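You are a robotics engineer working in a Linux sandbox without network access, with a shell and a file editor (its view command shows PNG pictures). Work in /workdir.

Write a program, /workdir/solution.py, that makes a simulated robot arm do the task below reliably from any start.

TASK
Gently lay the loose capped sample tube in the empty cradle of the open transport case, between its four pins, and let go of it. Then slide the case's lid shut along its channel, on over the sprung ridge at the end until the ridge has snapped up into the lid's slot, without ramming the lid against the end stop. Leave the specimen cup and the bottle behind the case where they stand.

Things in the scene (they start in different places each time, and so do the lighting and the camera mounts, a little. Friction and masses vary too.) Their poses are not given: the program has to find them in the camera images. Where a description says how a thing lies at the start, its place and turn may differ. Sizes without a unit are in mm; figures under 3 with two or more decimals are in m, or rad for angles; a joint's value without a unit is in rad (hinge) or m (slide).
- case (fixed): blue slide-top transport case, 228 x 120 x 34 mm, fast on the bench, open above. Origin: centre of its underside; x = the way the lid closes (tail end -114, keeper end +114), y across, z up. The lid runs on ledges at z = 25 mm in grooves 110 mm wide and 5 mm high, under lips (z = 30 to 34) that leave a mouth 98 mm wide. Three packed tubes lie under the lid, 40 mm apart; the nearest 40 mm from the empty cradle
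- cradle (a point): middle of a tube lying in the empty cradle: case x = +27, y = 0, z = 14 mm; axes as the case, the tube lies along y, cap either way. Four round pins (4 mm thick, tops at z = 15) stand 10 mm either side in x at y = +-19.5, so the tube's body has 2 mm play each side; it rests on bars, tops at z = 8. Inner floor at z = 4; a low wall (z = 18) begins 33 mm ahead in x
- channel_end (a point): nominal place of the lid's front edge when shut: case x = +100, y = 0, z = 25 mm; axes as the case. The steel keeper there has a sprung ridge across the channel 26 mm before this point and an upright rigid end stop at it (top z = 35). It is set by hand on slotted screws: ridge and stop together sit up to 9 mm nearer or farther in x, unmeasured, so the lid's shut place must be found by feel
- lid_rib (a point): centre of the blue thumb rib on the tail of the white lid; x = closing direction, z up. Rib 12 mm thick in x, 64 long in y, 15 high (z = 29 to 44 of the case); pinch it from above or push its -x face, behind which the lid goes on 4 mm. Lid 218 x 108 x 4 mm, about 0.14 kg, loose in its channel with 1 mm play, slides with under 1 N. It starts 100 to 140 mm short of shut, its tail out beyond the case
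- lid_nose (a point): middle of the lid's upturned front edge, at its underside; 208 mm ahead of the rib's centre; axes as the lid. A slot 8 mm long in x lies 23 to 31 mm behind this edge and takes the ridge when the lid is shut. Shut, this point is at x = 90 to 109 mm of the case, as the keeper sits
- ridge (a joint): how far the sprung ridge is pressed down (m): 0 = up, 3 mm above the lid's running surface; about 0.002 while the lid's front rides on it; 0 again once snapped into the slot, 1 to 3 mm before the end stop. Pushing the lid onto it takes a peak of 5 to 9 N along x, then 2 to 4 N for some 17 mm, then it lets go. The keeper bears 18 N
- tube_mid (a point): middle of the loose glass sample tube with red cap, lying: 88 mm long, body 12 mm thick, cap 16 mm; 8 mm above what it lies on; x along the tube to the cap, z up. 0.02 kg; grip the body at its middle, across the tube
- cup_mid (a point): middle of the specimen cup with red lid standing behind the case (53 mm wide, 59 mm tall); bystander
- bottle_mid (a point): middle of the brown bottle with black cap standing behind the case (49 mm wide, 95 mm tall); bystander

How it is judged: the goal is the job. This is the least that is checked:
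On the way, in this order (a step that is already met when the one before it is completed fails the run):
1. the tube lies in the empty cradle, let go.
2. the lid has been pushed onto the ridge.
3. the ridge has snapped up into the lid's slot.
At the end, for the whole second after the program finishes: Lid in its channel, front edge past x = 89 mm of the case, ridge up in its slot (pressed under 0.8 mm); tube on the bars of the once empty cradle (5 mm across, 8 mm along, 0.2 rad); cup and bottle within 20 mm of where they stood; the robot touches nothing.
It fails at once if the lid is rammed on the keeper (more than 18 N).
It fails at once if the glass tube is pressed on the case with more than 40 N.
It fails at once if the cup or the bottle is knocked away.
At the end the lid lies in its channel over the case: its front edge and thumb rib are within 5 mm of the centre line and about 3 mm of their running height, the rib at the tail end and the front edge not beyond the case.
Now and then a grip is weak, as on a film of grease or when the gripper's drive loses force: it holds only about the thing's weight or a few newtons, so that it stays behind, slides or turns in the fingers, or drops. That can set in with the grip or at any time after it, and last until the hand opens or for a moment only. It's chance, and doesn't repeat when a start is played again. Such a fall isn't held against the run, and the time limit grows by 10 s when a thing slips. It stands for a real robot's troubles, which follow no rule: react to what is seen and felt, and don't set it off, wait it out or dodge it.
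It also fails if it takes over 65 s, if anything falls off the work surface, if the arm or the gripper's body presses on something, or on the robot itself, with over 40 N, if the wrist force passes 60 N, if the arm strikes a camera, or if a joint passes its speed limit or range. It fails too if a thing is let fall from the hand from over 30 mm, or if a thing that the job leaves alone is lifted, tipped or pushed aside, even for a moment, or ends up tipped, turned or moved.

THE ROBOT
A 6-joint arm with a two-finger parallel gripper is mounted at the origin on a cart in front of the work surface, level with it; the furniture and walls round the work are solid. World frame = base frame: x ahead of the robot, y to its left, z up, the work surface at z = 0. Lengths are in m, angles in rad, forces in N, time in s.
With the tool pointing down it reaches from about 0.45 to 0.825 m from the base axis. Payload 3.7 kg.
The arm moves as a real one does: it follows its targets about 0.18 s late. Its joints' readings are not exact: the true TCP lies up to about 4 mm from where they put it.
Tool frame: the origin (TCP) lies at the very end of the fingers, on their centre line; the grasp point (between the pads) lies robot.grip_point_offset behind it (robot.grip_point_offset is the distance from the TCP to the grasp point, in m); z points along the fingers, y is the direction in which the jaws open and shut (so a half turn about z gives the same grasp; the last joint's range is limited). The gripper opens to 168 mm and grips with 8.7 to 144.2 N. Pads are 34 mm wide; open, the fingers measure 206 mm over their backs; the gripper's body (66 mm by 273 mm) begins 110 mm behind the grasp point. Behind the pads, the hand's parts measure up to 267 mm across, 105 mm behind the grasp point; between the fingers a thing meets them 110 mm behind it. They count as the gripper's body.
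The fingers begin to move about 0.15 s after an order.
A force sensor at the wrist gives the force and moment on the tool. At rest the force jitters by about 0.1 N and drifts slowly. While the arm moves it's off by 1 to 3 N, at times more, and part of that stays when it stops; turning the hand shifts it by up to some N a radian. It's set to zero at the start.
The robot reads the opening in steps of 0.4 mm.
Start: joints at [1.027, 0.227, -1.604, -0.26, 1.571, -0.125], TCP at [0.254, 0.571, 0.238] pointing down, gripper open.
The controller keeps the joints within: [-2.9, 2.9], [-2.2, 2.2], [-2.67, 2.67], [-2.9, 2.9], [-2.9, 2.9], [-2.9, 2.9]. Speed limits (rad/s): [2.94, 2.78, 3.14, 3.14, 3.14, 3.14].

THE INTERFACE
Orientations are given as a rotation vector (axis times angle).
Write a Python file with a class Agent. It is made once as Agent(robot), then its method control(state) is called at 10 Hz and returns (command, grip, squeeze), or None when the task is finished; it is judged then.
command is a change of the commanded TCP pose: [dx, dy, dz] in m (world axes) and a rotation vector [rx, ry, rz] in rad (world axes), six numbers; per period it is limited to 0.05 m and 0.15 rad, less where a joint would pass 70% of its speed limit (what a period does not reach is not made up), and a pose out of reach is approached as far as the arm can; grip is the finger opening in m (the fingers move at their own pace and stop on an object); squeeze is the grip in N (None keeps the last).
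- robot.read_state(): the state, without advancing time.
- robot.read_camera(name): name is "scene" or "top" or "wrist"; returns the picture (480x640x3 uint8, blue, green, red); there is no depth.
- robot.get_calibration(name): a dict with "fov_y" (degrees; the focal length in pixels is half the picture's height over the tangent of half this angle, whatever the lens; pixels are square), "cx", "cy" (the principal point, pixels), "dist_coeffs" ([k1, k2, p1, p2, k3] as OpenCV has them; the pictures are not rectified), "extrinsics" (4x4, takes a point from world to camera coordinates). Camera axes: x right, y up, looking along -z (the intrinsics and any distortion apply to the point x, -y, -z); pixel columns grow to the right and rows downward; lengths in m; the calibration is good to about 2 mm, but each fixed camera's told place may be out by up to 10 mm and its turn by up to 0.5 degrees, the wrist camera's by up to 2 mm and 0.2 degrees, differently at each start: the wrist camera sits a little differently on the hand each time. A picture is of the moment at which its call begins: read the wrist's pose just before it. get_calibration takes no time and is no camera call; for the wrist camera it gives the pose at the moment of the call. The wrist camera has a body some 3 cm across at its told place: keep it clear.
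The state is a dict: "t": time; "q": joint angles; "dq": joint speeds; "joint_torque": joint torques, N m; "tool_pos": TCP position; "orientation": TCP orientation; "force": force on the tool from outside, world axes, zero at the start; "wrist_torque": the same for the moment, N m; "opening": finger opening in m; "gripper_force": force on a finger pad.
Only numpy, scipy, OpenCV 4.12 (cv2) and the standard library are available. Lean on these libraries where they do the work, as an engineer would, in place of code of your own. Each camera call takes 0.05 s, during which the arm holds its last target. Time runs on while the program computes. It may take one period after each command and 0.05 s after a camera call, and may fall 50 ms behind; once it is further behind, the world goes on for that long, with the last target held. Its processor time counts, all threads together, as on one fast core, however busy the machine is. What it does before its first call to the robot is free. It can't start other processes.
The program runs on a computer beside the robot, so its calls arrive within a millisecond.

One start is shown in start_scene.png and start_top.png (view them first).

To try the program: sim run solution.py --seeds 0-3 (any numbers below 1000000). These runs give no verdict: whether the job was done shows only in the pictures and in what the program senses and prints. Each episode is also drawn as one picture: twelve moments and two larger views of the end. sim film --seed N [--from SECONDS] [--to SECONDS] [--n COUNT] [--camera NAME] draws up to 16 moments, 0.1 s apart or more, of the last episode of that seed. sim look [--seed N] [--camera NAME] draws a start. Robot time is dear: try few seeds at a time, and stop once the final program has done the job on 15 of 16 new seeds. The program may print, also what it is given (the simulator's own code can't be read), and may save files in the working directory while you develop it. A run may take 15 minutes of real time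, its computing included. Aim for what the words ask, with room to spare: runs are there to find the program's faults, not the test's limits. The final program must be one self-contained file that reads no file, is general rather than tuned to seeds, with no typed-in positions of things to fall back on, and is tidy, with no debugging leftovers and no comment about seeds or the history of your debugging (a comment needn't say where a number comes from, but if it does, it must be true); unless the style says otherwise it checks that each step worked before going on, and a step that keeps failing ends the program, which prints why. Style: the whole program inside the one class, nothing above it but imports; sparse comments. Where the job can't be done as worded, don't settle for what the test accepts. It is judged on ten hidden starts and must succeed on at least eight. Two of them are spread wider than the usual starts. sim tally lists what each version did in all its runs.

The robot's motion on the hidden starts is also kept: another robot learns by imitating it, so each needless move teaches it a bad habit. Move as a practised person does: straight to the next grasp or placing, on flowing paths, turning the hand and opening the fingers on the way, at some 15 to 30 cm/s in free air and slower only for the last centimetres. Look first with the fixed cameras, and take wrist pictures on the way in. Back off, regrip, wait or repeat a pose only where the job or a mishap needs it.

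View /workdir/start_scene.png

View /workdir/start_top.png

```bash
cd /workdir; ls -la; sim --help; sim run --help; sim look --help; sim film --help; nproc; python3 --version
```

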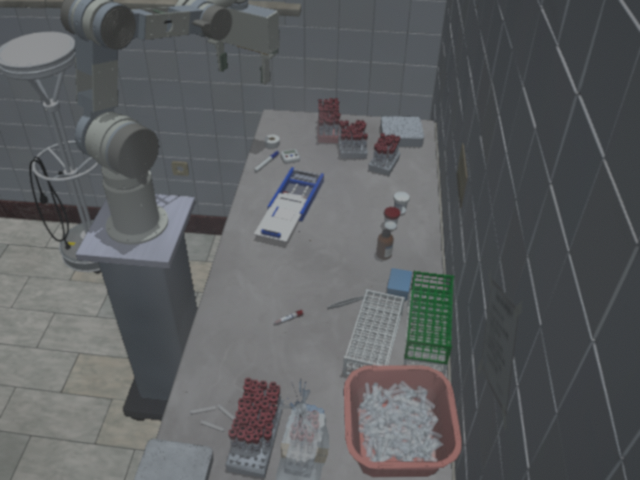

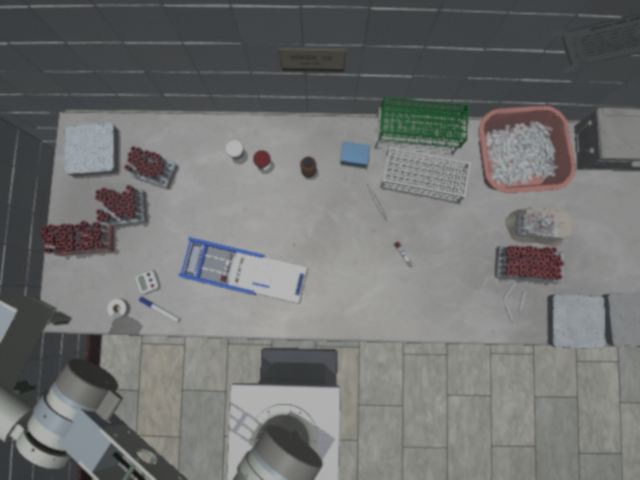

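```text
total 692
drwxr-xr-x  3 agent agent   4096 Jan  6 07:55 .
drwxr-xr-x 23 root  root    4096 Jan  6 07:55 ..
drwxr-xr-x  2 agent agent   4096 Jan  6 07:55 pics
-rw-r--r--  1 agent agent 342809 Jan  1  1970 start_scene.png
-rw-r--r--  1 agent agent 351074 Jan  1  1970 start_top.png
usage: sim [-h] {run,look,film,tally} ...

positional arguments:
  {run,look,film,tally}

options:
  -h, --help            show this help message and exit
usage: sim run [-h] [--seeds SEEDS] [--film] program

positional arguments:
  program

options:
  -h, --help     show this help message and exit
  --seeds SEEDS
  --film
usage: sim look [-h] [--seed SEED] [--camera CAMERA]

options:
  -h, --help       show this help message and exit
  --seed SEED
  --camera CAMERA
usage: sim film [-h] [--seed SEED] [--from START] [--to STOP] [--n N]
                [--camera CAMERA]

options:
  -h, --help       show this help message and exit
  --seed SEED
  --from START
  --to STOP
  --n N
  --camera CAMERA
4
Python 3.13.15
```

```bash
cd /workdir; for s in 0 1 2 3; do sim look --seed $s --camera top; done; sim look --seed 0 --camera wrist; sim look --seed 0; ls -la pics; sim tally
```

```text
picture: /workdir/pics/look_1.png
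picture: /workdir/pics/look_2.png
picture: /workdir/pics/look_3.png
picture: /workdir/pics/look_4.png
picture: /workdir/pics/look_5.png
picture: /workdir/pics/look_6.png
total 2132
drwxr-xr-x 2 agent agent   4096 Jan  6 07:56 .
drwxr-xr-x 3 agent agent   4096 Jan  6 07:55 ..
-rw-r--r-- 1 agent agent 351442 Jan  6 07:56 look_1.png
-rw-r--r-- 1 agent agent 353376 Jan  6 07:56 look_2.png
-rw-r--r-- 1 agent agent 365606 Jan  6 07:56 look_3.png
-rw-r--r-- 1 agent agent 353266 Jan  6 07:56 look_4.png
-rw-r--r-- 1 agent agent 394122 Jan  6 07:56 look_5.png
-rw-r--r-- 1 agent agent 343270 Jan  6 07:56 look_6.png
no runs yet
```

```bash
cd /workdir; python3 -c "
import cv2,numpy as np
a=[cv2.imread(f'pics/look_{i}.png') for i in range(1,7)]
cv2.imwrite('m.png',np.vstack([np.hstack(a[0:2]),np.hstack(a[2:4]),np.hstack(a[4:6])]))"
```

View /workdir/m.png

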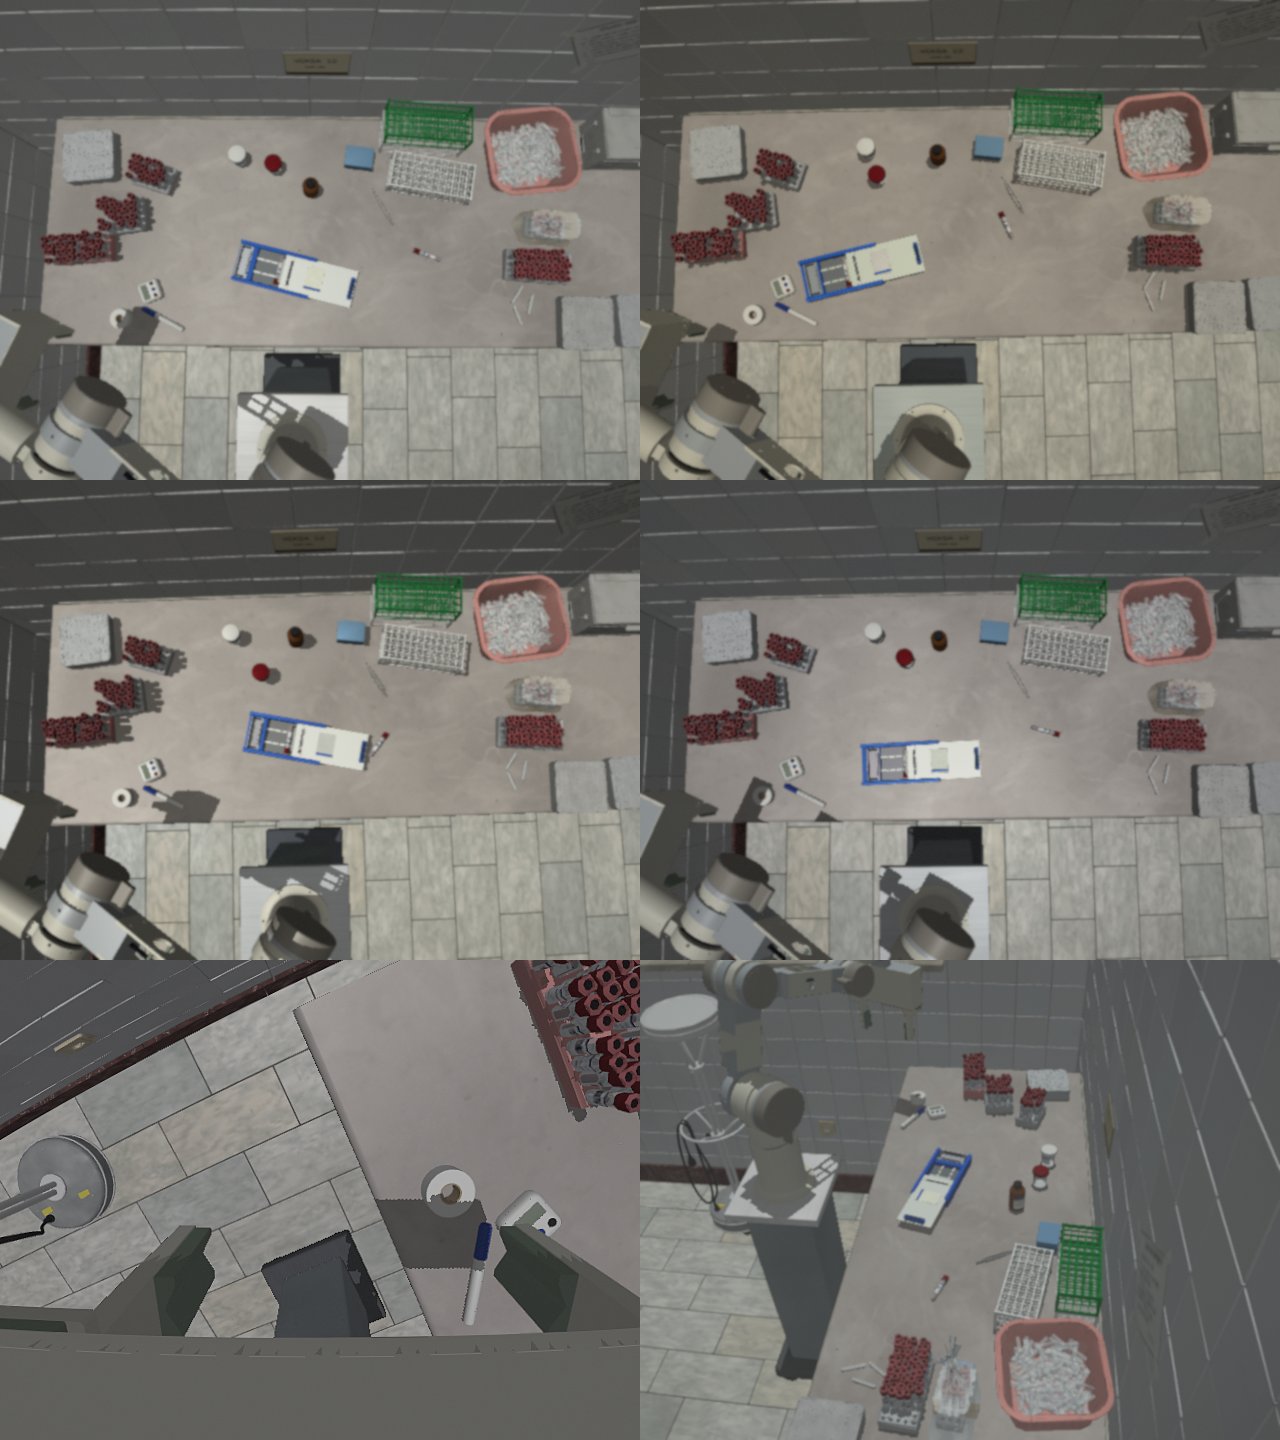

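```bash
cd /workdir; mkdir -p d; cat > probe0.py <<'E'
import numpy as np, cv2, pickle, time, os
class Agent:
    def __init__(s, robot):
        s.r=robot
    def control(s, st):
        r=s.r
        d={'st':st,'gpo':r.grip_point_offset}
        for c in ['top','scene','wrist']:
            d[c]=(r.read_camera(c), r.get_calibration(c))
            print(c,d[c][1])
        print(st, r.grip_point_offset, [a for a in dir(r) if not a.startswith('_')], os.getcwd())
        pickle.dump(d,open(f'/workdir/d/p0_{time.time():.3f}.pkl','wb'))
        return None
E
time sim run probe0.py --seeds 0; ls d pics
```

```text
seed 0: ran (1.45 s)
  peaks (forces smoothed over 0.04 s; joint_speed as a share of its limit): {'wrist_N': 0.04, 'joint_speed': 0.0}
  printed:
    top {'fov_y': 54.78877595332485, 'cx': 318.2279276738333, 'cy': 239.48439999705465, 'dist_coeffs': array([-0.04645534,  0.        ,  0.        ,  0.        ,  0.        ]), 'extrinsics': array([[-1.99721913e-04, -9.99998625e-01,  1.64651480e-03,
            -7.07414208e-02],
           [ 9.91685031e-01,  1.38267457e-05,  1.28688766e-01,
            -5.95704634e-01],
           [-1.28688612e-01,  1.65852605e-03,  9.91683664e-01,
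            -1.29913742e+00],
           [ 0.00000000e+00,  0.00000000e+00,  0.00000000e+00,
             1.00000000e+00]])}
    scene {'fov_y': 41.31228708843333, 'cx': 314.7924807182368, 'cy': 240.64259817052425, 'dist_coeffs': array([-0.10104679,  0.        ,  0.        ,  0.        ,  0.        ]), 'extrinsics': array([[ 0.99462683,  0.10070121, -0.02401541, -0.54823231],
           [-0.04969761,  0.66794768,  0.742547  ,  0.03807064],
           [ 0.09081642, -0.73736366,  0.66936329, -2.04537164],
           [ 0.        ,  0.        ,  0.        ,  1.        ]])}
    wrist {'fov_y': 61.118839751584105, 'cx': 319.3086214237836, 'cy': 238.18212971137837, 'dist_coeffs': array([-0.09235426,  0.        ,  0.        ,  0.        ,  0.        ]), 'extrinsics': array([[ 9.13581133e-01, -4.06656493e-01, -9.97364119e-05,
             2.10943324e-02],
           [ 3.90690620e-01,  8.77780724e-01, -2.77239680e-01,
            -5.64198222e-01],
           [ 1.12828863e-01,  2.53241975e-01,  9.60800786e-01,
            -6.39926693e-01],
           [ 0.00000000e+00,  0.00000000e+00,  0.00000000e+00,
             1.00000000e+00]])}
    {'t': 0.0, 'q': array([ 1.02689758,  0.22723135, -1.60495438, -0.25953116,  1.57080128,
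           -0.12510629]), 'dq': array([ 6.70794447e-04, -2.00544879e-04, -1.56752752e-03, -7.82658340e-04,
           -1.31534580e-03, -3.31769065e-05]), 'joint_torque': array([ 2.29522457e-02, -4.48032548e+01,  3.36601962e+01, -8.82020446e+00,
           -1.48719814e-02,  1.11953384e-02]), 'tool_pos': array([0.2538987 , 0.57058114, 0.23758286]), 'orientation': array([ 2.63401095e+00,  1.71070878e+00, -2.62991336e-03]), 'force': array([0., 0., 0.]), 'wrist_torque': array([-5.36676866e-05, -7.55121496e-04,  4.56780846e-04]), 'gripper_force': 0.0, 'opening': 0.167926} 0.0115 ['IKError', 'get_calibration', 'grip_point_offset', 'read_camera', 'read_state'] /workdir
1 run
d:
p0_1799222246.672.pkl

pics:
look_1.png
look_2.png
look_3.png
look_4.png
look_5.png
look_6.png

real	0m2.236s
user	0m0.023s
sys	0m0.004s
```

```bash
cd /workdir; cat > a.py <<'E'
import pickle,glob,numpy as np,cv2
from scipy.spatial.transform import Rotation as R
np.set_printoptions(precision=4,suppress=True)
d=pickle.load(open(glob.glob('d/p0*')[0],'rb'))
st=d['st']; T=np.eye(4); T[:3,:3]=R.from_rotvec(st['orientation']).as_matrix(); T[:3,3]=st['tool_pos']
print(T)
print(np.linalg.inv(T)@np.linalg.inv(d['wrist'][1]['extrinsics']))
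for c in ['top','scene']: print(np.linalg.inv(d[c][1]['extrinsics']))
def K(c):
    f=240/np.tan(np.radians(c['fov_y'])/2); return np.array([[f,0,c['cx']],[0,f,c['cy']],[0,0,1]])
def proj(c,P):
    E=np.diag([1,-1,-1,1])@c['extrinsics']
    return cv2.projectPoints(P.reshape(-1,3),cv2.Rodrigues(E[:3,:3])[0],E[:3,3],K(c),c['dist_coeffs'])[0].reshape(-1,2)
xs=np.arange(1.0,0.25,-0.001); ys=np.arange(0.7,-0.7,-0.001)
Y,X=np.meshgrid(ys,xs); P=np.stack([X,Y,0*X+0.0],-1)
out=[]
for c in ['top','scene']:
    uv=proj(d[c][1],P).reshape(*X.shape,2).astype(np.float32)
    o=cv2.remap(d[c][0],uv[...,0],uv[...,1],cv2.INTER_CUBIC)
    for x in np.arange(0.3,1,0.1): cv2.putText(o,f'{x:.1f}',(0,int((1-x)*1000)),0,0.5,(0,255,255))
    for y in np.arange(-.6,.7,0.1): cv2.putText(o,f'|{y:.1f}',(int((0.7-y)*1000),20),0,0.5,(0,255,255))
    out.append(o)
cv2.imwrite('m.png',np.vstack(out))
E
python3 a.py
```

View /workdir/m.png

```text
[[ 0.4067  0.9136 -0.001   0.2539]
 [ 0.9136 -0.4067 -0.0016  0.5706]
 [-0.0018 -0.0002 -1.      0.2376]
 [ 0.      0.      0.      1.    ]]
[[ 0.      0.9613  0.2755  0.0946]
 [ 1.      0.     -0.0001 -0.021 ]
 [-0.0001  0.2755 -0.9613 -0.221 ]
 [ 0.      0.      0.      1.    ]]
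[[-0.0002  0.9917 -0.1287  0.4236]
 [-1.      0.      0.0017 -0.0686]
 [ 0.0016  0.1287  0.9917  1.3651]
 [ 0.      0.      0.      1.    ]]
[[ 0.9946 -0.0497  0.0908  0.7329]
 [ 0.1007  0.6679 -0.7374 -1.4784]
 [-0.024   0.7425  0.6694  1.3277]
 [ 0.      0.      0.      1.    ]]
```

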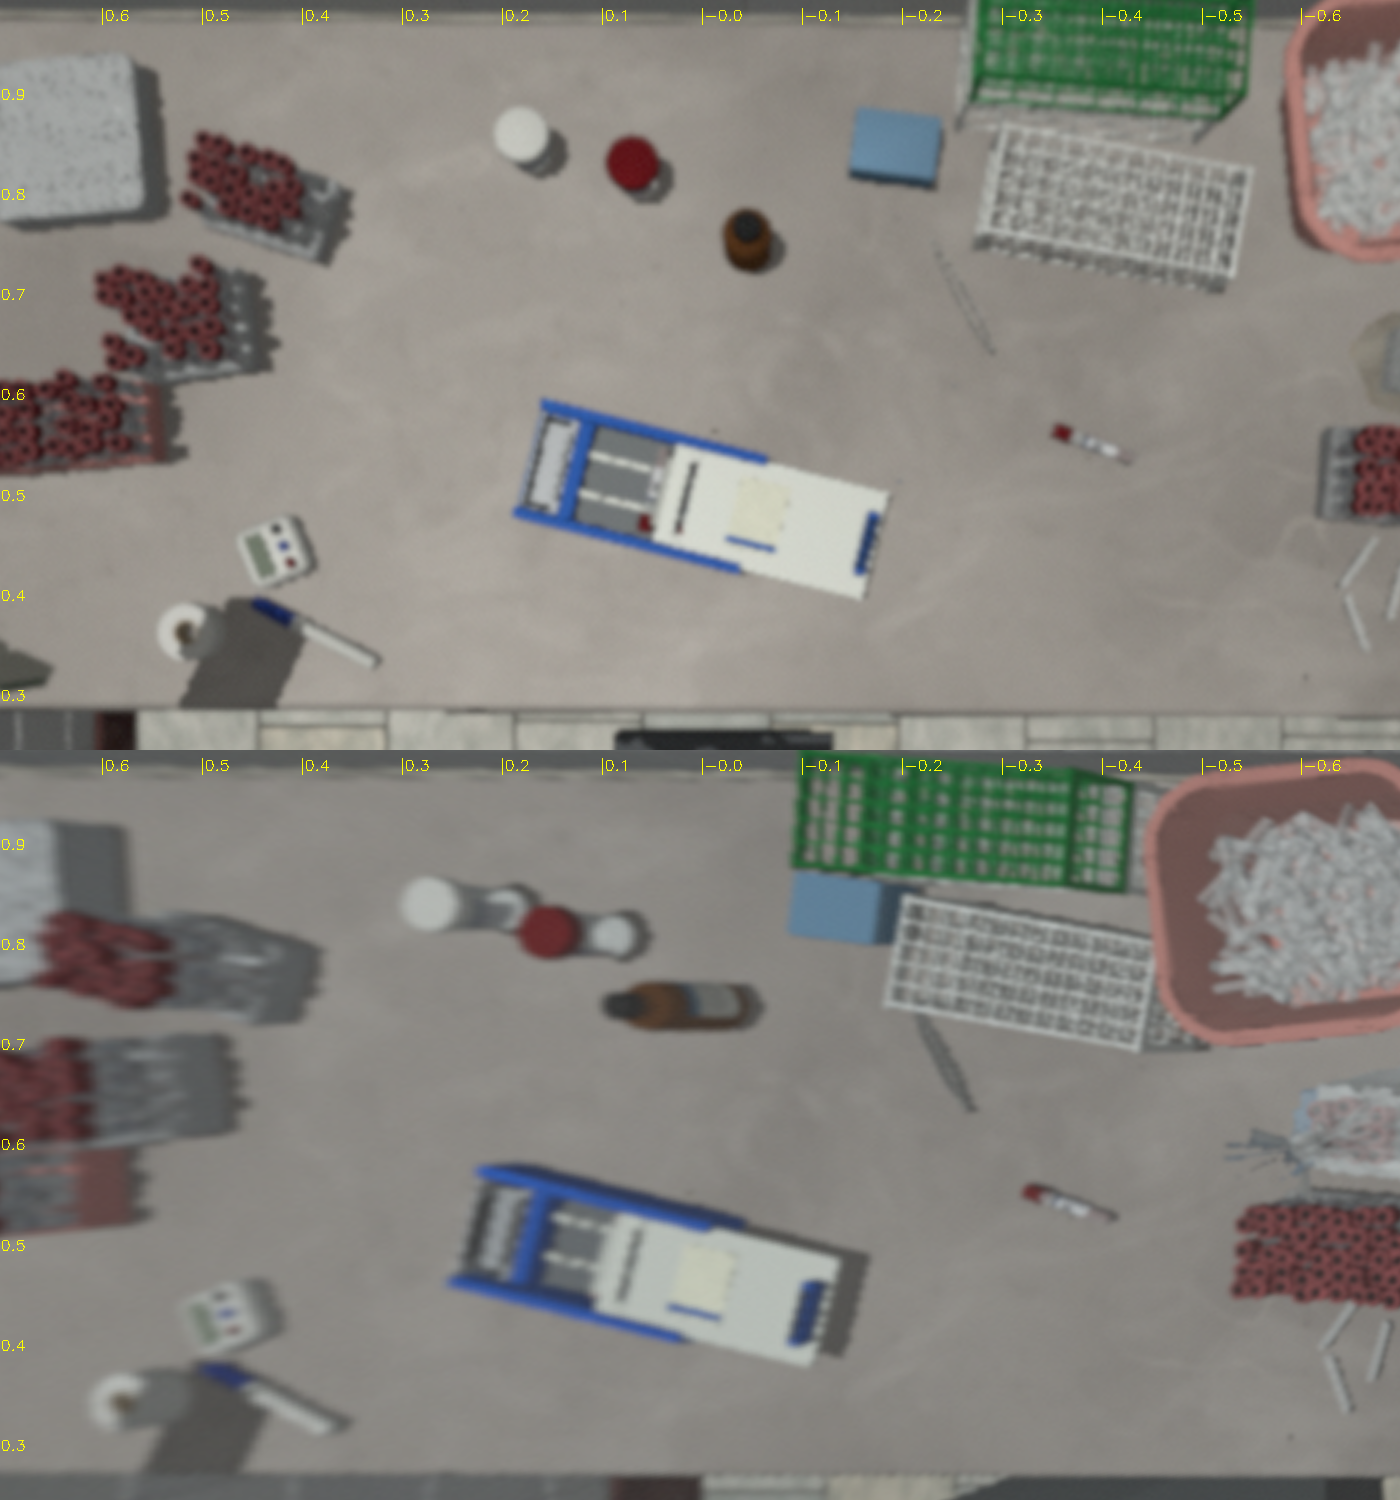

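```bash
cd /workdir; cat > probe1.py <<'E'
import numpy as np, cv2, pickle, time, os
from scipy.spatial.transform import Rotation as R
def down(yaw): return R.from_euler('z',yaw)*R.from_euler('x',np.pi)
class Agent:
    def __init__(s, robot):
        s.r=robot; s.g=s.run(); s.log=[]; s.pics=[]; s.grip=0.168; s.cmd=None
    def control(s, st):
        s.st=st
        if s.cmd is None: s.cmd=st['tool_pos'].copy(); s.R=R.from_rotvec(st['orientation'])
        s.log.append((st,s.cmd.copy()))
        c=next(s.g,None)
        if c is None: pickle.dump((s.log,s.pics),open('/workdir/d/p1.pkl','wb'))
        return c
    def snap(s,tag,cam='wrist'):
        st=s.r.read_state(); c=s.r.get_calibration(cam); s.pics.append((tag,s.r.read_camera(cam),c,st))
    def go(s,p,yaw,T,snap=0):
        n=int(T*10); p0=s.cmd.copy(); R0=s.R; w=(down(yaw)*R0.inv()).as_rotvec()
        for i in range(1,n+1):
            u=i/n; u=u*u*(3-2*u); q=p0+(np.array(p)-p0)*u; Rn=R.from_rotvec(w*u)*R0
            d=np.r_[q-s.cmd,(Rn*s.R.inv()).as_rotvec()]; s.cmd=q; s.R=Rn
            if snap and i%snap==0: s.snap('mv')
            yield d,s.grip,20.
    def wait(s,n):
        for i in range(n): yield np.zeros(6),s.grip,20.
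    def run(s):
        y=np.radians(-14.2)
        yield from s.go([.52,.085,.15],y,2.6,4); yield from s.wait(5); s.snap('c150')
        s.grip=.1
        yield from s.go([.52,.085,.09],y,.7); yield from s.wait(5); s.snap('c90')
        s.grip=.05
        yield from s.go([.52,.085,.05],y,.6); yield from s.wait(5); s.snap('c50')
        s.grip=.012
        yield from s.wait(8); s.snap('c50b')
        s.grip=.04
        yield from s.go([.455,-.16,.08],y,1.5); yield from s.wait(5); s.snap('rib')
        yield from s.go([.55,-.39,.12],np.radians(68),1.8,4); yield from s.wait(5); s.snap('t120')
        yield from s.go([.55,-.39,.04],np.radians(68),.8); yield from s.wait(5); s.snap('t40'); s.snap('sc','scene')
E
time sim run probe1.py --seeds 0; cat > b.py <<'E'
import pickle,numpy as np,cv2
np.set_printoptions(precision=4,suppress=True,linewidth=200)
log,pics=pickle.load(open('d/p1.pkl','rb'))
for st,c in log: print(f"{st['t']:.2f}",c,st['tool_pos'],st['force'].round(2),round(st['opening'],4),round(st['gripper_force'],2))
for t,im,c,st in pics: cv2.imwrite(f'd/p1_{t}.png',im)
P={t:im for t,im,c,st in pics}
cv2.imwrite('m.png',np.vstack([np.hstack([P[a],P[b]]) for a,b in [('c150','c90'),('c50','c50b'),('rib','t120'),('t40','mv')]]))
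E
python3 b.py
```

View /workdir/m.png

```text
seed 0: ran (14.0 s)
  peaks (forces smoothed over 0.04 s; joint_speed as a share of its limit): {'wrist_N': 2.14, 'joint_speed': 0.42}
seed 0 drawn, picture: /workdir/pics/film_2_0.png
1 run
0.00 [0.2539 0.5706 0.2376] [0.2539 0.5706 0.2376] [0. 0. 0.] 0.1679 0.0
0.10 [0.255  0.5685 0.2372] [0.2539 0.5706 0.2376] [-0.08  0.09  0.06] 0.1679 0.0
0.20 [0.2584 0.5624 0.2361] [0.2543 0.5696 0.2372] [-1.3   1.37 -0.03] 0.1679 0.0
0.30 [0.2637 0.5527 0.2344] [0.2564 0.5657 0.2364] [-1.24  0.92  0.44] 0.1679 0.0
0.45 [0.2709 0.5396 0.232 ] [0.2626 0.5554 0.2356] [-0.08  0.66  0.87] 0.1679 0.0
0.55 [0.2796 0.5236 0.2291] [0.2677 0.5466 0.2342] [-0.75  1.81 -0.94] 0.1679 0.0
0.65 [0.2899 0.5049 0.2257] [0.2748 0.5332 0.2313] [-0.86  2.36  0.08] 0.1679 0.0
0.75 [0.3014 0.4839 0.222 ] [0.284  0.5167 0.2285] [-2.15 -0.29  0.92] 0.1679 0.0
0.90 [0.314  0.461  0.2178] [0.2987 0.4909 0.2249] [-0.31 -0.44  0.02] 0.1679 0.0
1.00 [0.3275 0.4363 0.2134] [0.3079 0.474  0.2215] [-0.12  1.58 -0.8 ] 0.1679 0.0
1.10 [0.3417 0.4103 0.2087] [0.3196 0.4522 0.217 ] [ 0.29  0.63 -0.74] 0.1679 0.0
1.20 [0.3565 0.3834 0.2038] [0.3333 0.4277 0.213 ] [ 1.86  1.5  -0.7 ] 0.1679 0.0
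1.35 [0.3716 0.3557 0.1988] [0.3528 0.3927 0.2075] [ 0.35  0.53 -1.67] 0.1679 0.0
1.45 [0.3869 0.3278 0.1938] [0.3643 0.3718 0.2034] [ 0.17 -0.72 -0.16] 0.1679 0.0
1.55 [0.4023 0.2998 0.1887] [0.378  0.3465 0.1984] [0.58 1.14 0.11] 0.1679 0.0
1.65 [0.4174 0.2722 0.1838] [0.3932 0.3192 0.1938] [1.7  0.6  1.15] 0.1679 0.0
1.80 [0.4322 0.2452 0.1789] [0.4134 0.2819 0.1872] [ 0.72 -0.95 -0.71] 0.1679 0.0
1.90 [0.4464 0.2193 0.1742] [0.4249 0.2611 0.1837] [ 1.62 -0.66 -0.08] 0.1679 0.0
2.00 [0.4599 0.1946 0.1698] [0.4383 0.2371 0.1799] [ 1.46 -1.07  0.23] 0.1679 0.0
2.10 [0.4725 0.1716 0.1656] [0.452  0.2121 0.1755] [ 1.35 -1.54  1.01] 0.1679 0.0
2.25 [0.484  0.1506 0.1618] [0.4688 0.1798 0.1691] [ 2.56 -2.37  0.95] 0.1679 0.0
2.35 [0.4943 0.132  0.1585] [0.4773 0.1629 0.1654] [ 1.43 -1.3  -1.01] 0.1679 0.0
2.45 [0.503  0.1159 0.1556] [0.4871 0.1449 0.1621] [ 1.65 -0.87 -0.52] 0.1679 0.0
2.55 [0.5102 0.1029 0.1532] [0.4964 0.1275 0.1588] [ 2.07 -2.53 -0.25] 0.1679 0.0
2.70 [0.5155 0.0932 0.1515] [0.5068 0.1077 0.1548] [ 1.92 -2.27 -1.55] 0.1679 0.0
2.80 [0.5188 0.0871 0.1504] [0.5119 0.0997 0.1536] [ 2.66 -2.44 -1.07] 0.1679 0.0
2.90 [0.52  0.085 0.15 ] [0.5161 0.0929 0.1524] [ 2.74 -3.19  0.2 ] 0.1679 0.0
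3.00 [0.52  0.085 0.15 ] [0.5185 0.0883 0.1512] [ 1.84 -3.7  -0.32] 0.1679 0.0
3.10 [0.52  0.085 0.15 ] [0.5195 0.0866 0.1509] [ 2.52 -2.04 -0.34] 0.1679 0.0
3.20 [0.52  0.085 0.15 ] [0.52   0.0862 0.1512] [ 1.85 -2.56 -0.24] 0.1679 0.0
3.30 [0.52  0.085 0.15 ] [0.5202 0.0861 0.1513] [ 1.93 -2.29 -0.15] 0.1679 0.0
3.40 [0.52  0.085 0.15 ] [0.5202 0.0859 0.1512] [ 1.66 -2.37  0.  ] 0.1679 0.0
3.55 [0.52   0.085  0.1467] [0.5204 0.0856 0.1511] [ 1.38 -2.29 -0.36] 0.1679 0.0
3.65 [0.52   0.085  0.1381] [0.5217 0.0856 0.1504] [ 1.69 -2.25  0.78] 0.1646 0.0
3.75 [0.52   0.085  0.1264] [0.5218 0.0855 0.1449] [ 1.78 -2.09  0.54] 0.1511 0.0
3.85 [0.52   0.085  0.1136] [0.5212 0.0855 0.1347] [ 2.28 -2.58  0.71] 0.1358 0.0
3.95 [0.52   0.085  0.1019] [0.5208 0.0855 0.1227] [ 1.78 -1.84 -0.42] 0.1201 0.0
4.05 [0.52   0.085  0.0933] [0.5204 0.0854 0.1104] [ 2.03 -2.22 -0.37] 0.1051 0.0
4.15 [0.52  0.085 0.09 ] [0.5198 0.0854 0.0997] [ 1.98 -2.57 -1.2 ] 0.1006 0.0
4.25 [0.52  0.085 0.09 ] [0.5193 0.0854 0.093 ] [ 2.09 -2.86 -0.85] 0.1002 0.0
4.35 [0.52  0.085 0.09 ] [0.5197 0.0854 0.0912] [ 1.55 -2.63 -1.38] 0.0999 0.0
4.45 [0.52  0.085 0.09 ] [0.5205 0.0854 0.0917] [ 1.99 -2.07 -0.4 ] 0.0999 0.0
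4.55 [0.52  0.085 0.09 ] [0.5207 0.0854 0.0918] [ 1.92 -2.21 -0.02] 0.0999 0.0
4.65 [0.52  0.085 0.09 ] [0.5207 0.0854 0.0917] [ 1.82 -2.24 -0.17] 0.0999 0.0
4.80 [0.52  0.085 0.087] [0.5207 0.0854 0.0914] [ 1.59 -2.35 -0.06] 0.0999 0.0
4.90 [0.52   0.085  0.0796] [0.521  0.0854 0.09  ] [ 1.92 -2.43  0.76] 0.0965 0.0
5.00 [0.52  0.085 0.07 ] [0.5212 0.0854 0.0853] [ 2.17 -2.71  0.81] 0.083 0.0
5.10 [0.52   0.085  0.0604] [0.5207 0.0854 0.0768] [ 0.76 -2.08 -0.59] 0.0677 0.0
5.20 [0.52  0.085 0.053] [0.52   0.0854 0.0668] [ 1.83 -3.2  -1.12] 0.0535 0.0
5.30 [0.52  0.085 0.05 ] [0.5193 0.0854 0.0578] [ 2.58 -2.4  -1.52] 0.0505 0.0
5.40 [0.52  0.085 0.05 ] [0.519  0.0854 0.0523] [ 1.42 -1.88 -1.85] 0.0501 0.0
5.50 [0.52  0.085 0.05 ] [0.5195 0.0854 0.0509] [ 1.45 -2.61 -0.79] 0.0501 0.0
5.60 [0.52  0.085 0.05 ] [0.5204 0.0854 0.0515] [ 1.61 -2.33  0.11] 0.0501 0.0
5.70 [0.52  0.085 0.05 ] [0.5206 0.0854 0.0516] [ 1.53 -2.26 -0.21] 0.0501 0.0
5.80 [0.52  0.085 0.05 ] [0.5206 0.0854 0.0516] [ 1.64 -2.29 -0.31] 0.0501 0.0
5.95 [0.52  0.085 0.05 ] [0.5205 0.0854 0.0514] [ 2.08 -2.5  -0.2 ] 0.0501 0.0
6.05 [0.52  0.085 0.05 ] [0.5204 0.0854 0.0512] [ 1.75 -2.33 -0.19] 0.0467 0.0
6.15 [0.52  0.085 0.05 ] [0.5203 0.0854 0.051 ] [ 1.91 -2.17 -0.42] 0.0329 0.0
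6.25 [0.52  0.085 0.05 ] [0.5203 0.0854 0.051 ] [ 1.76 -2.15 -0.32] 0.018 0.0
6.35 [0.52  0.085 0.05 ] [0.5203 0.0854 0.0509] [ 1.95 -2.07 -0.28] 0.0127 0.0
6.45 [0.52  0.085 0.05 ] [0.5203 0.0854 0.0509] [ 1.81 -2.1  -0.36] 0.012 0.0
6.55 [0.52  0.085 0.05 ] [0.5203 0.0854 0.0509] [ 1.89 -2.21 -0.35] 0.012 0.0
6.65 [0.52  0.085 0.05 ] [0.5203 0.0854 0.0509] [ 1.83 -2.18 -0.49] 0.012 0.0
6.80 [0.5192 0.0819 0.0504] [0.5202 0.0853 0.0508] [ 1.82 -1.76 -0.02] 0.012 0.0
6.90 [0.5168 0.0731 0.0515] [0.5192 0.0837 0.0503] [ 1.68 -1.18  0.9 ] 0.0153 0.0
7.00 [0.5132 0.0595 0.0531] [0.5174 0.078  0.0506] [ 1.95 -0.74 -0.48] 0.0288 0.0
7.10 [0.5086 0.042  0.0553] [0.515  0.0674 0.0524] [ 2.26 -0.5   0.46] 0.0385 0.0
7.20 [0.5031 0.0215 0.0578] [0.5118 0.0522 0.0551] [ 1.64 -1.08  0.1 ] 0.0396 0.0
7.30 [ 0.4971 -0.0012  0.0606] [0.5074 0.0337 0.0577] [ 1.99 -1.81 -0.68] 0.04 0.0
7.40 [ 0.4907 -0.0253  0.0635] [0.502  0.0126 0.0604] [ 1.61 -1.24  1.22] 0.04 0.0
7.50 [ 0.4843 -0.0497  0.0665] [ 0.4961 -0.0104  0.0633] [ 1.7  -1.44  0.22] 0.04 0.0
7.60 [ 0.4779 -0.0738  0.0694] [ 0.4898 -0.0344  0.0664] [ 1.99 -1.74 -0.97] 0.04 0.0
7.70 [ 0.4719 -0.0965  0.0722] [ 0.4835 -0.0586  0.0694] [ 1.57 -1.56 -1.24] 0.04 0.0
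7.80 [ 0.4664 -0.117   0.0747] [ 0.4773 -0.082   0.0724] [ 2.04 -1.78  0.14] 0.04 0.0
7.90 [ 0.4618 -0.1345  0.0769] [ 0.4714 -0.1038  0.075 ] [ 1.77 -1.42  0.87] 0.04 0.0
8.00 [ 0.4582 -0.1481  0.0785] [ 0.4658 -0.1231  0.0772] [ 0.79 -3.31  0.32] 0.04 0.0
8.10 [ 0.4558 -0.1569  0.0796] [ 0.4605 -0.1387  0.0784] [ 1.55 -2.94  0.23] 0.04 0.0
8.20 [ 0.455 -0.16   0.08 ] [ 0.4573 -0.1502  0.0797] [ 0.64 -3.14  0.39] 0.04 0.0
8.30 [ 0.455 -0.16   0.08 ] [ 0.4558 -0.1565  0.0805] [ 1.95 -3.48  0.15] 0.04 0.0
8.40 [ 0.455 -0.16   0.08 ] [ 0.4553 -0.1584  0.0806] [ 1.51 -2.74  0.09] 0.04 0.0
8.50 [ 0.455 -0.16   0.08 ] [ 0.4553 -0.1586  0.0807] [ 1.96 -2.05 -0.14] 0.04 0.0
8.60 [ 0.455 -0.16   0.08 ] [ 0.4554 -0.1586  0.0807] [ 1.87 -2.19 -0.14] 0.04 0.0
8.70 [ 0.455 -0.16   0.08 ] [ 0.4554 -0.1589  0.0808] [ 1.76 -2.23 -0.07] 0.04 0.0
8.85 [ 0.4558 -0.1621  0.0804] [ 0.4553 -0.1594  0.0809] [ 1.48 -1.68 -0.63] 0.04 0.0
8.95 [ 0.4583 -0.1679  0.0814] [ 0.4561 -0.1608  0.0817] [ 0.19 -2.21 -0.46] 0.04 0.0
9.05 [ 0.462 -0.177  0.083] [ 0.4579 -0.1647  0.0828] [ 0.58 -2.04 -0.09] 0.04 0.0
9.20 [ 0.467 -0.189  0.085] [ 0.4617 -0.1742  0.0841] [ 1.63 -2.29 -0.75] 0.04 0.0
9.30 [ 0.4729 -0.2034  0.0875] [ 0.4651 -0.1823  0.0856] [ 0.99 -1.24 -1.15] 0.04 0.0
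9.40 [ 0.4796 -0.2196  0.0904] [ 0.4703 -0.1943  0.0879] [-0.05 -1.37  1.22] 0.04 0.0
9.50 [ 0.4869 -0.2373  0.0934] [ 0.4763 -0.209   0.0905] [ 0.65 -0.76  0.1 ] 0.04 0.0
9.65 [ 0.4946 -0.2559  0.0967] [ 0.485  -0.2312  0.0937] [ 2.39 -2.39 -0.06] 0.04 0.0
9.75 [ 0.5025 -0.275   0.1   ] [ 0.4908 -0.245   0.0963] [ 0.88 -0.92 -0.46] 0.04 0.0
9.85 [ 0.5104 -0.2941  0.1033] [ 0.4984 -0.2624  0.0999] [ 0.97 -0.45  0.81] 0.04 0.0
9.95 [ 0.5181 -0.3127  0.1066] [ 0.506 -0.281  0.103] [ 0.42  0.23 -1.04] 0.04 0.0
10.10 [ 0.5254 -0.3304  0.1096] [ 0.5156 -0.3059  0.1063] [ 1.81 -0.6  -0.34] 0.04 0.0
10.20 [ 0.5321 -0.3466  0.1125] [ 0.5214 -0.3197  0.109 ] [-0.23  1.54 -1.46] 0.04 0.0
10.30 [ 0.538 -0.361  0.115] [ 0.5283 -0.3354  0.1124] [ 0.9  -0.91  0.92] 0.04 0.0
10.40 [ 0.543 -0.373  0.117] [ 0.5344 -0.3506  0.1147] [-0.07  0.35  0.57] 0.04 0.0
10.55 [ 0.5467 -0.3821  0.1186] [ 0.5411 -0.3681  0.1168] [ 0.72 -0.58  0.32] 0.04 0.0
10.65 [ 0.5492 -0.3879  0.1196] [ 0.5443 -0.376   0.1183] [ 0.61 -0.77  0.64] 0.04 0.0
10.75 [ 0.55 -0.39  0.12] [ 0.5475 -0.3831  0.12  ] [-0.12 -1.49  0.91] 0.04 0.0
10.85 [ 0.55 -0.39  0.12] [ 0.5491 -0.3874  0.1204] [-0.34 -0.81 -0.43] 0.04 0.0
10.95 [ 0.55 -0.39  0.12] [ 0.5496 -0.3888  0.1205] [ 0.16 -0.16 -0.73] 0.04 0.0
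11.05 [ 0.55 -0.39  0.12] [ 0.55   -0.3892  0.121 ] [ 0.24  0.31 -0.26] 0.04 0.0
11.15 [ 0.55 -0.39  0.12] [ 0.5503 -0.3894  0.1213] [-0.57  0.12 -0.58] 0.04 0.0
11.25 [ 0.55 -0.39  0.12] [ 0.5503 -0.3895  0.1213] [-0.53  0.06 -0.55] 0.04 0.0
11.40 [ 0.55   -0.39    0.1166] [ 0.5503 -0.3894  0.1209] [-0.67  0.01 -0.14] 0.04 0.0
11.50 [ 0.55   -0.39    0.1075] [ 0.551  -0.39    0.1199] [-0.35  0.04  0.01] 0.04 0.0
11.60 [ 0.55   -0.39    0.0947] [ 0.5514 -0.3904  0.1146] [-0.77  0.    1.64] 0.04 0.0
11.70 [ 0.55 -0.39  0.08] [ 0.5509 -0.39    0.1036] [-0.59 -0.56  1.12] 0.04 0.0
11.80 [ 0.55   -0.39    0.0653] [ 0.5505 -0.3897  0.0896] [-0.46  0.24  0.37] 0.04 0.0
11.90 [ 0.55   -0.39    0.0525] [ 0.5502 -0.3894  0.0749] [ 0.58 -0.5  -0.41] 0.04 0.0
12.00 [ 0.55   -0.39    0.0434] [ 0.5498 -0.3892  0.061 ] [ 0.15 -0.76 -1.45] 0.04 0.0
12.10 [ 0.55 -0.39  0.04] [ 0.5494 -0.3888  0.0495] [-0.28  0.08 -1.77] 0.04 0.0
12.20 [ 0.55 -0.39  0.04] [ 0.5494 -0.3888  0.0429] [-0.17 -0.07 -0.83] 0.04 0.0
12.30 [ 0.55 -0.39  0.04] [ 0.5499 -0.3892  0.0414] [-0.76  0.62 -0.81] 0.04 0.0
12.40 [ 0.55 -0.39  0.04] [ 0.5505 -0.3898  0.042 ] [-0.86  0.39  0.07] 0.04 0.0
12.50 [ 0.55 -0.39  0.04] [ 0.5506 -0.3899  0.0421] [-0.22  0.32  0.03] 0.04 0.0
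12.60 [ 0.55 -0.39  0.04] [ 0.5506 -0.3899  0.0419] [-0.04  0.43  0.08] 0.04 0.0

real	0m16.757s
user	0m0.037s
sys	0m0.000s
```

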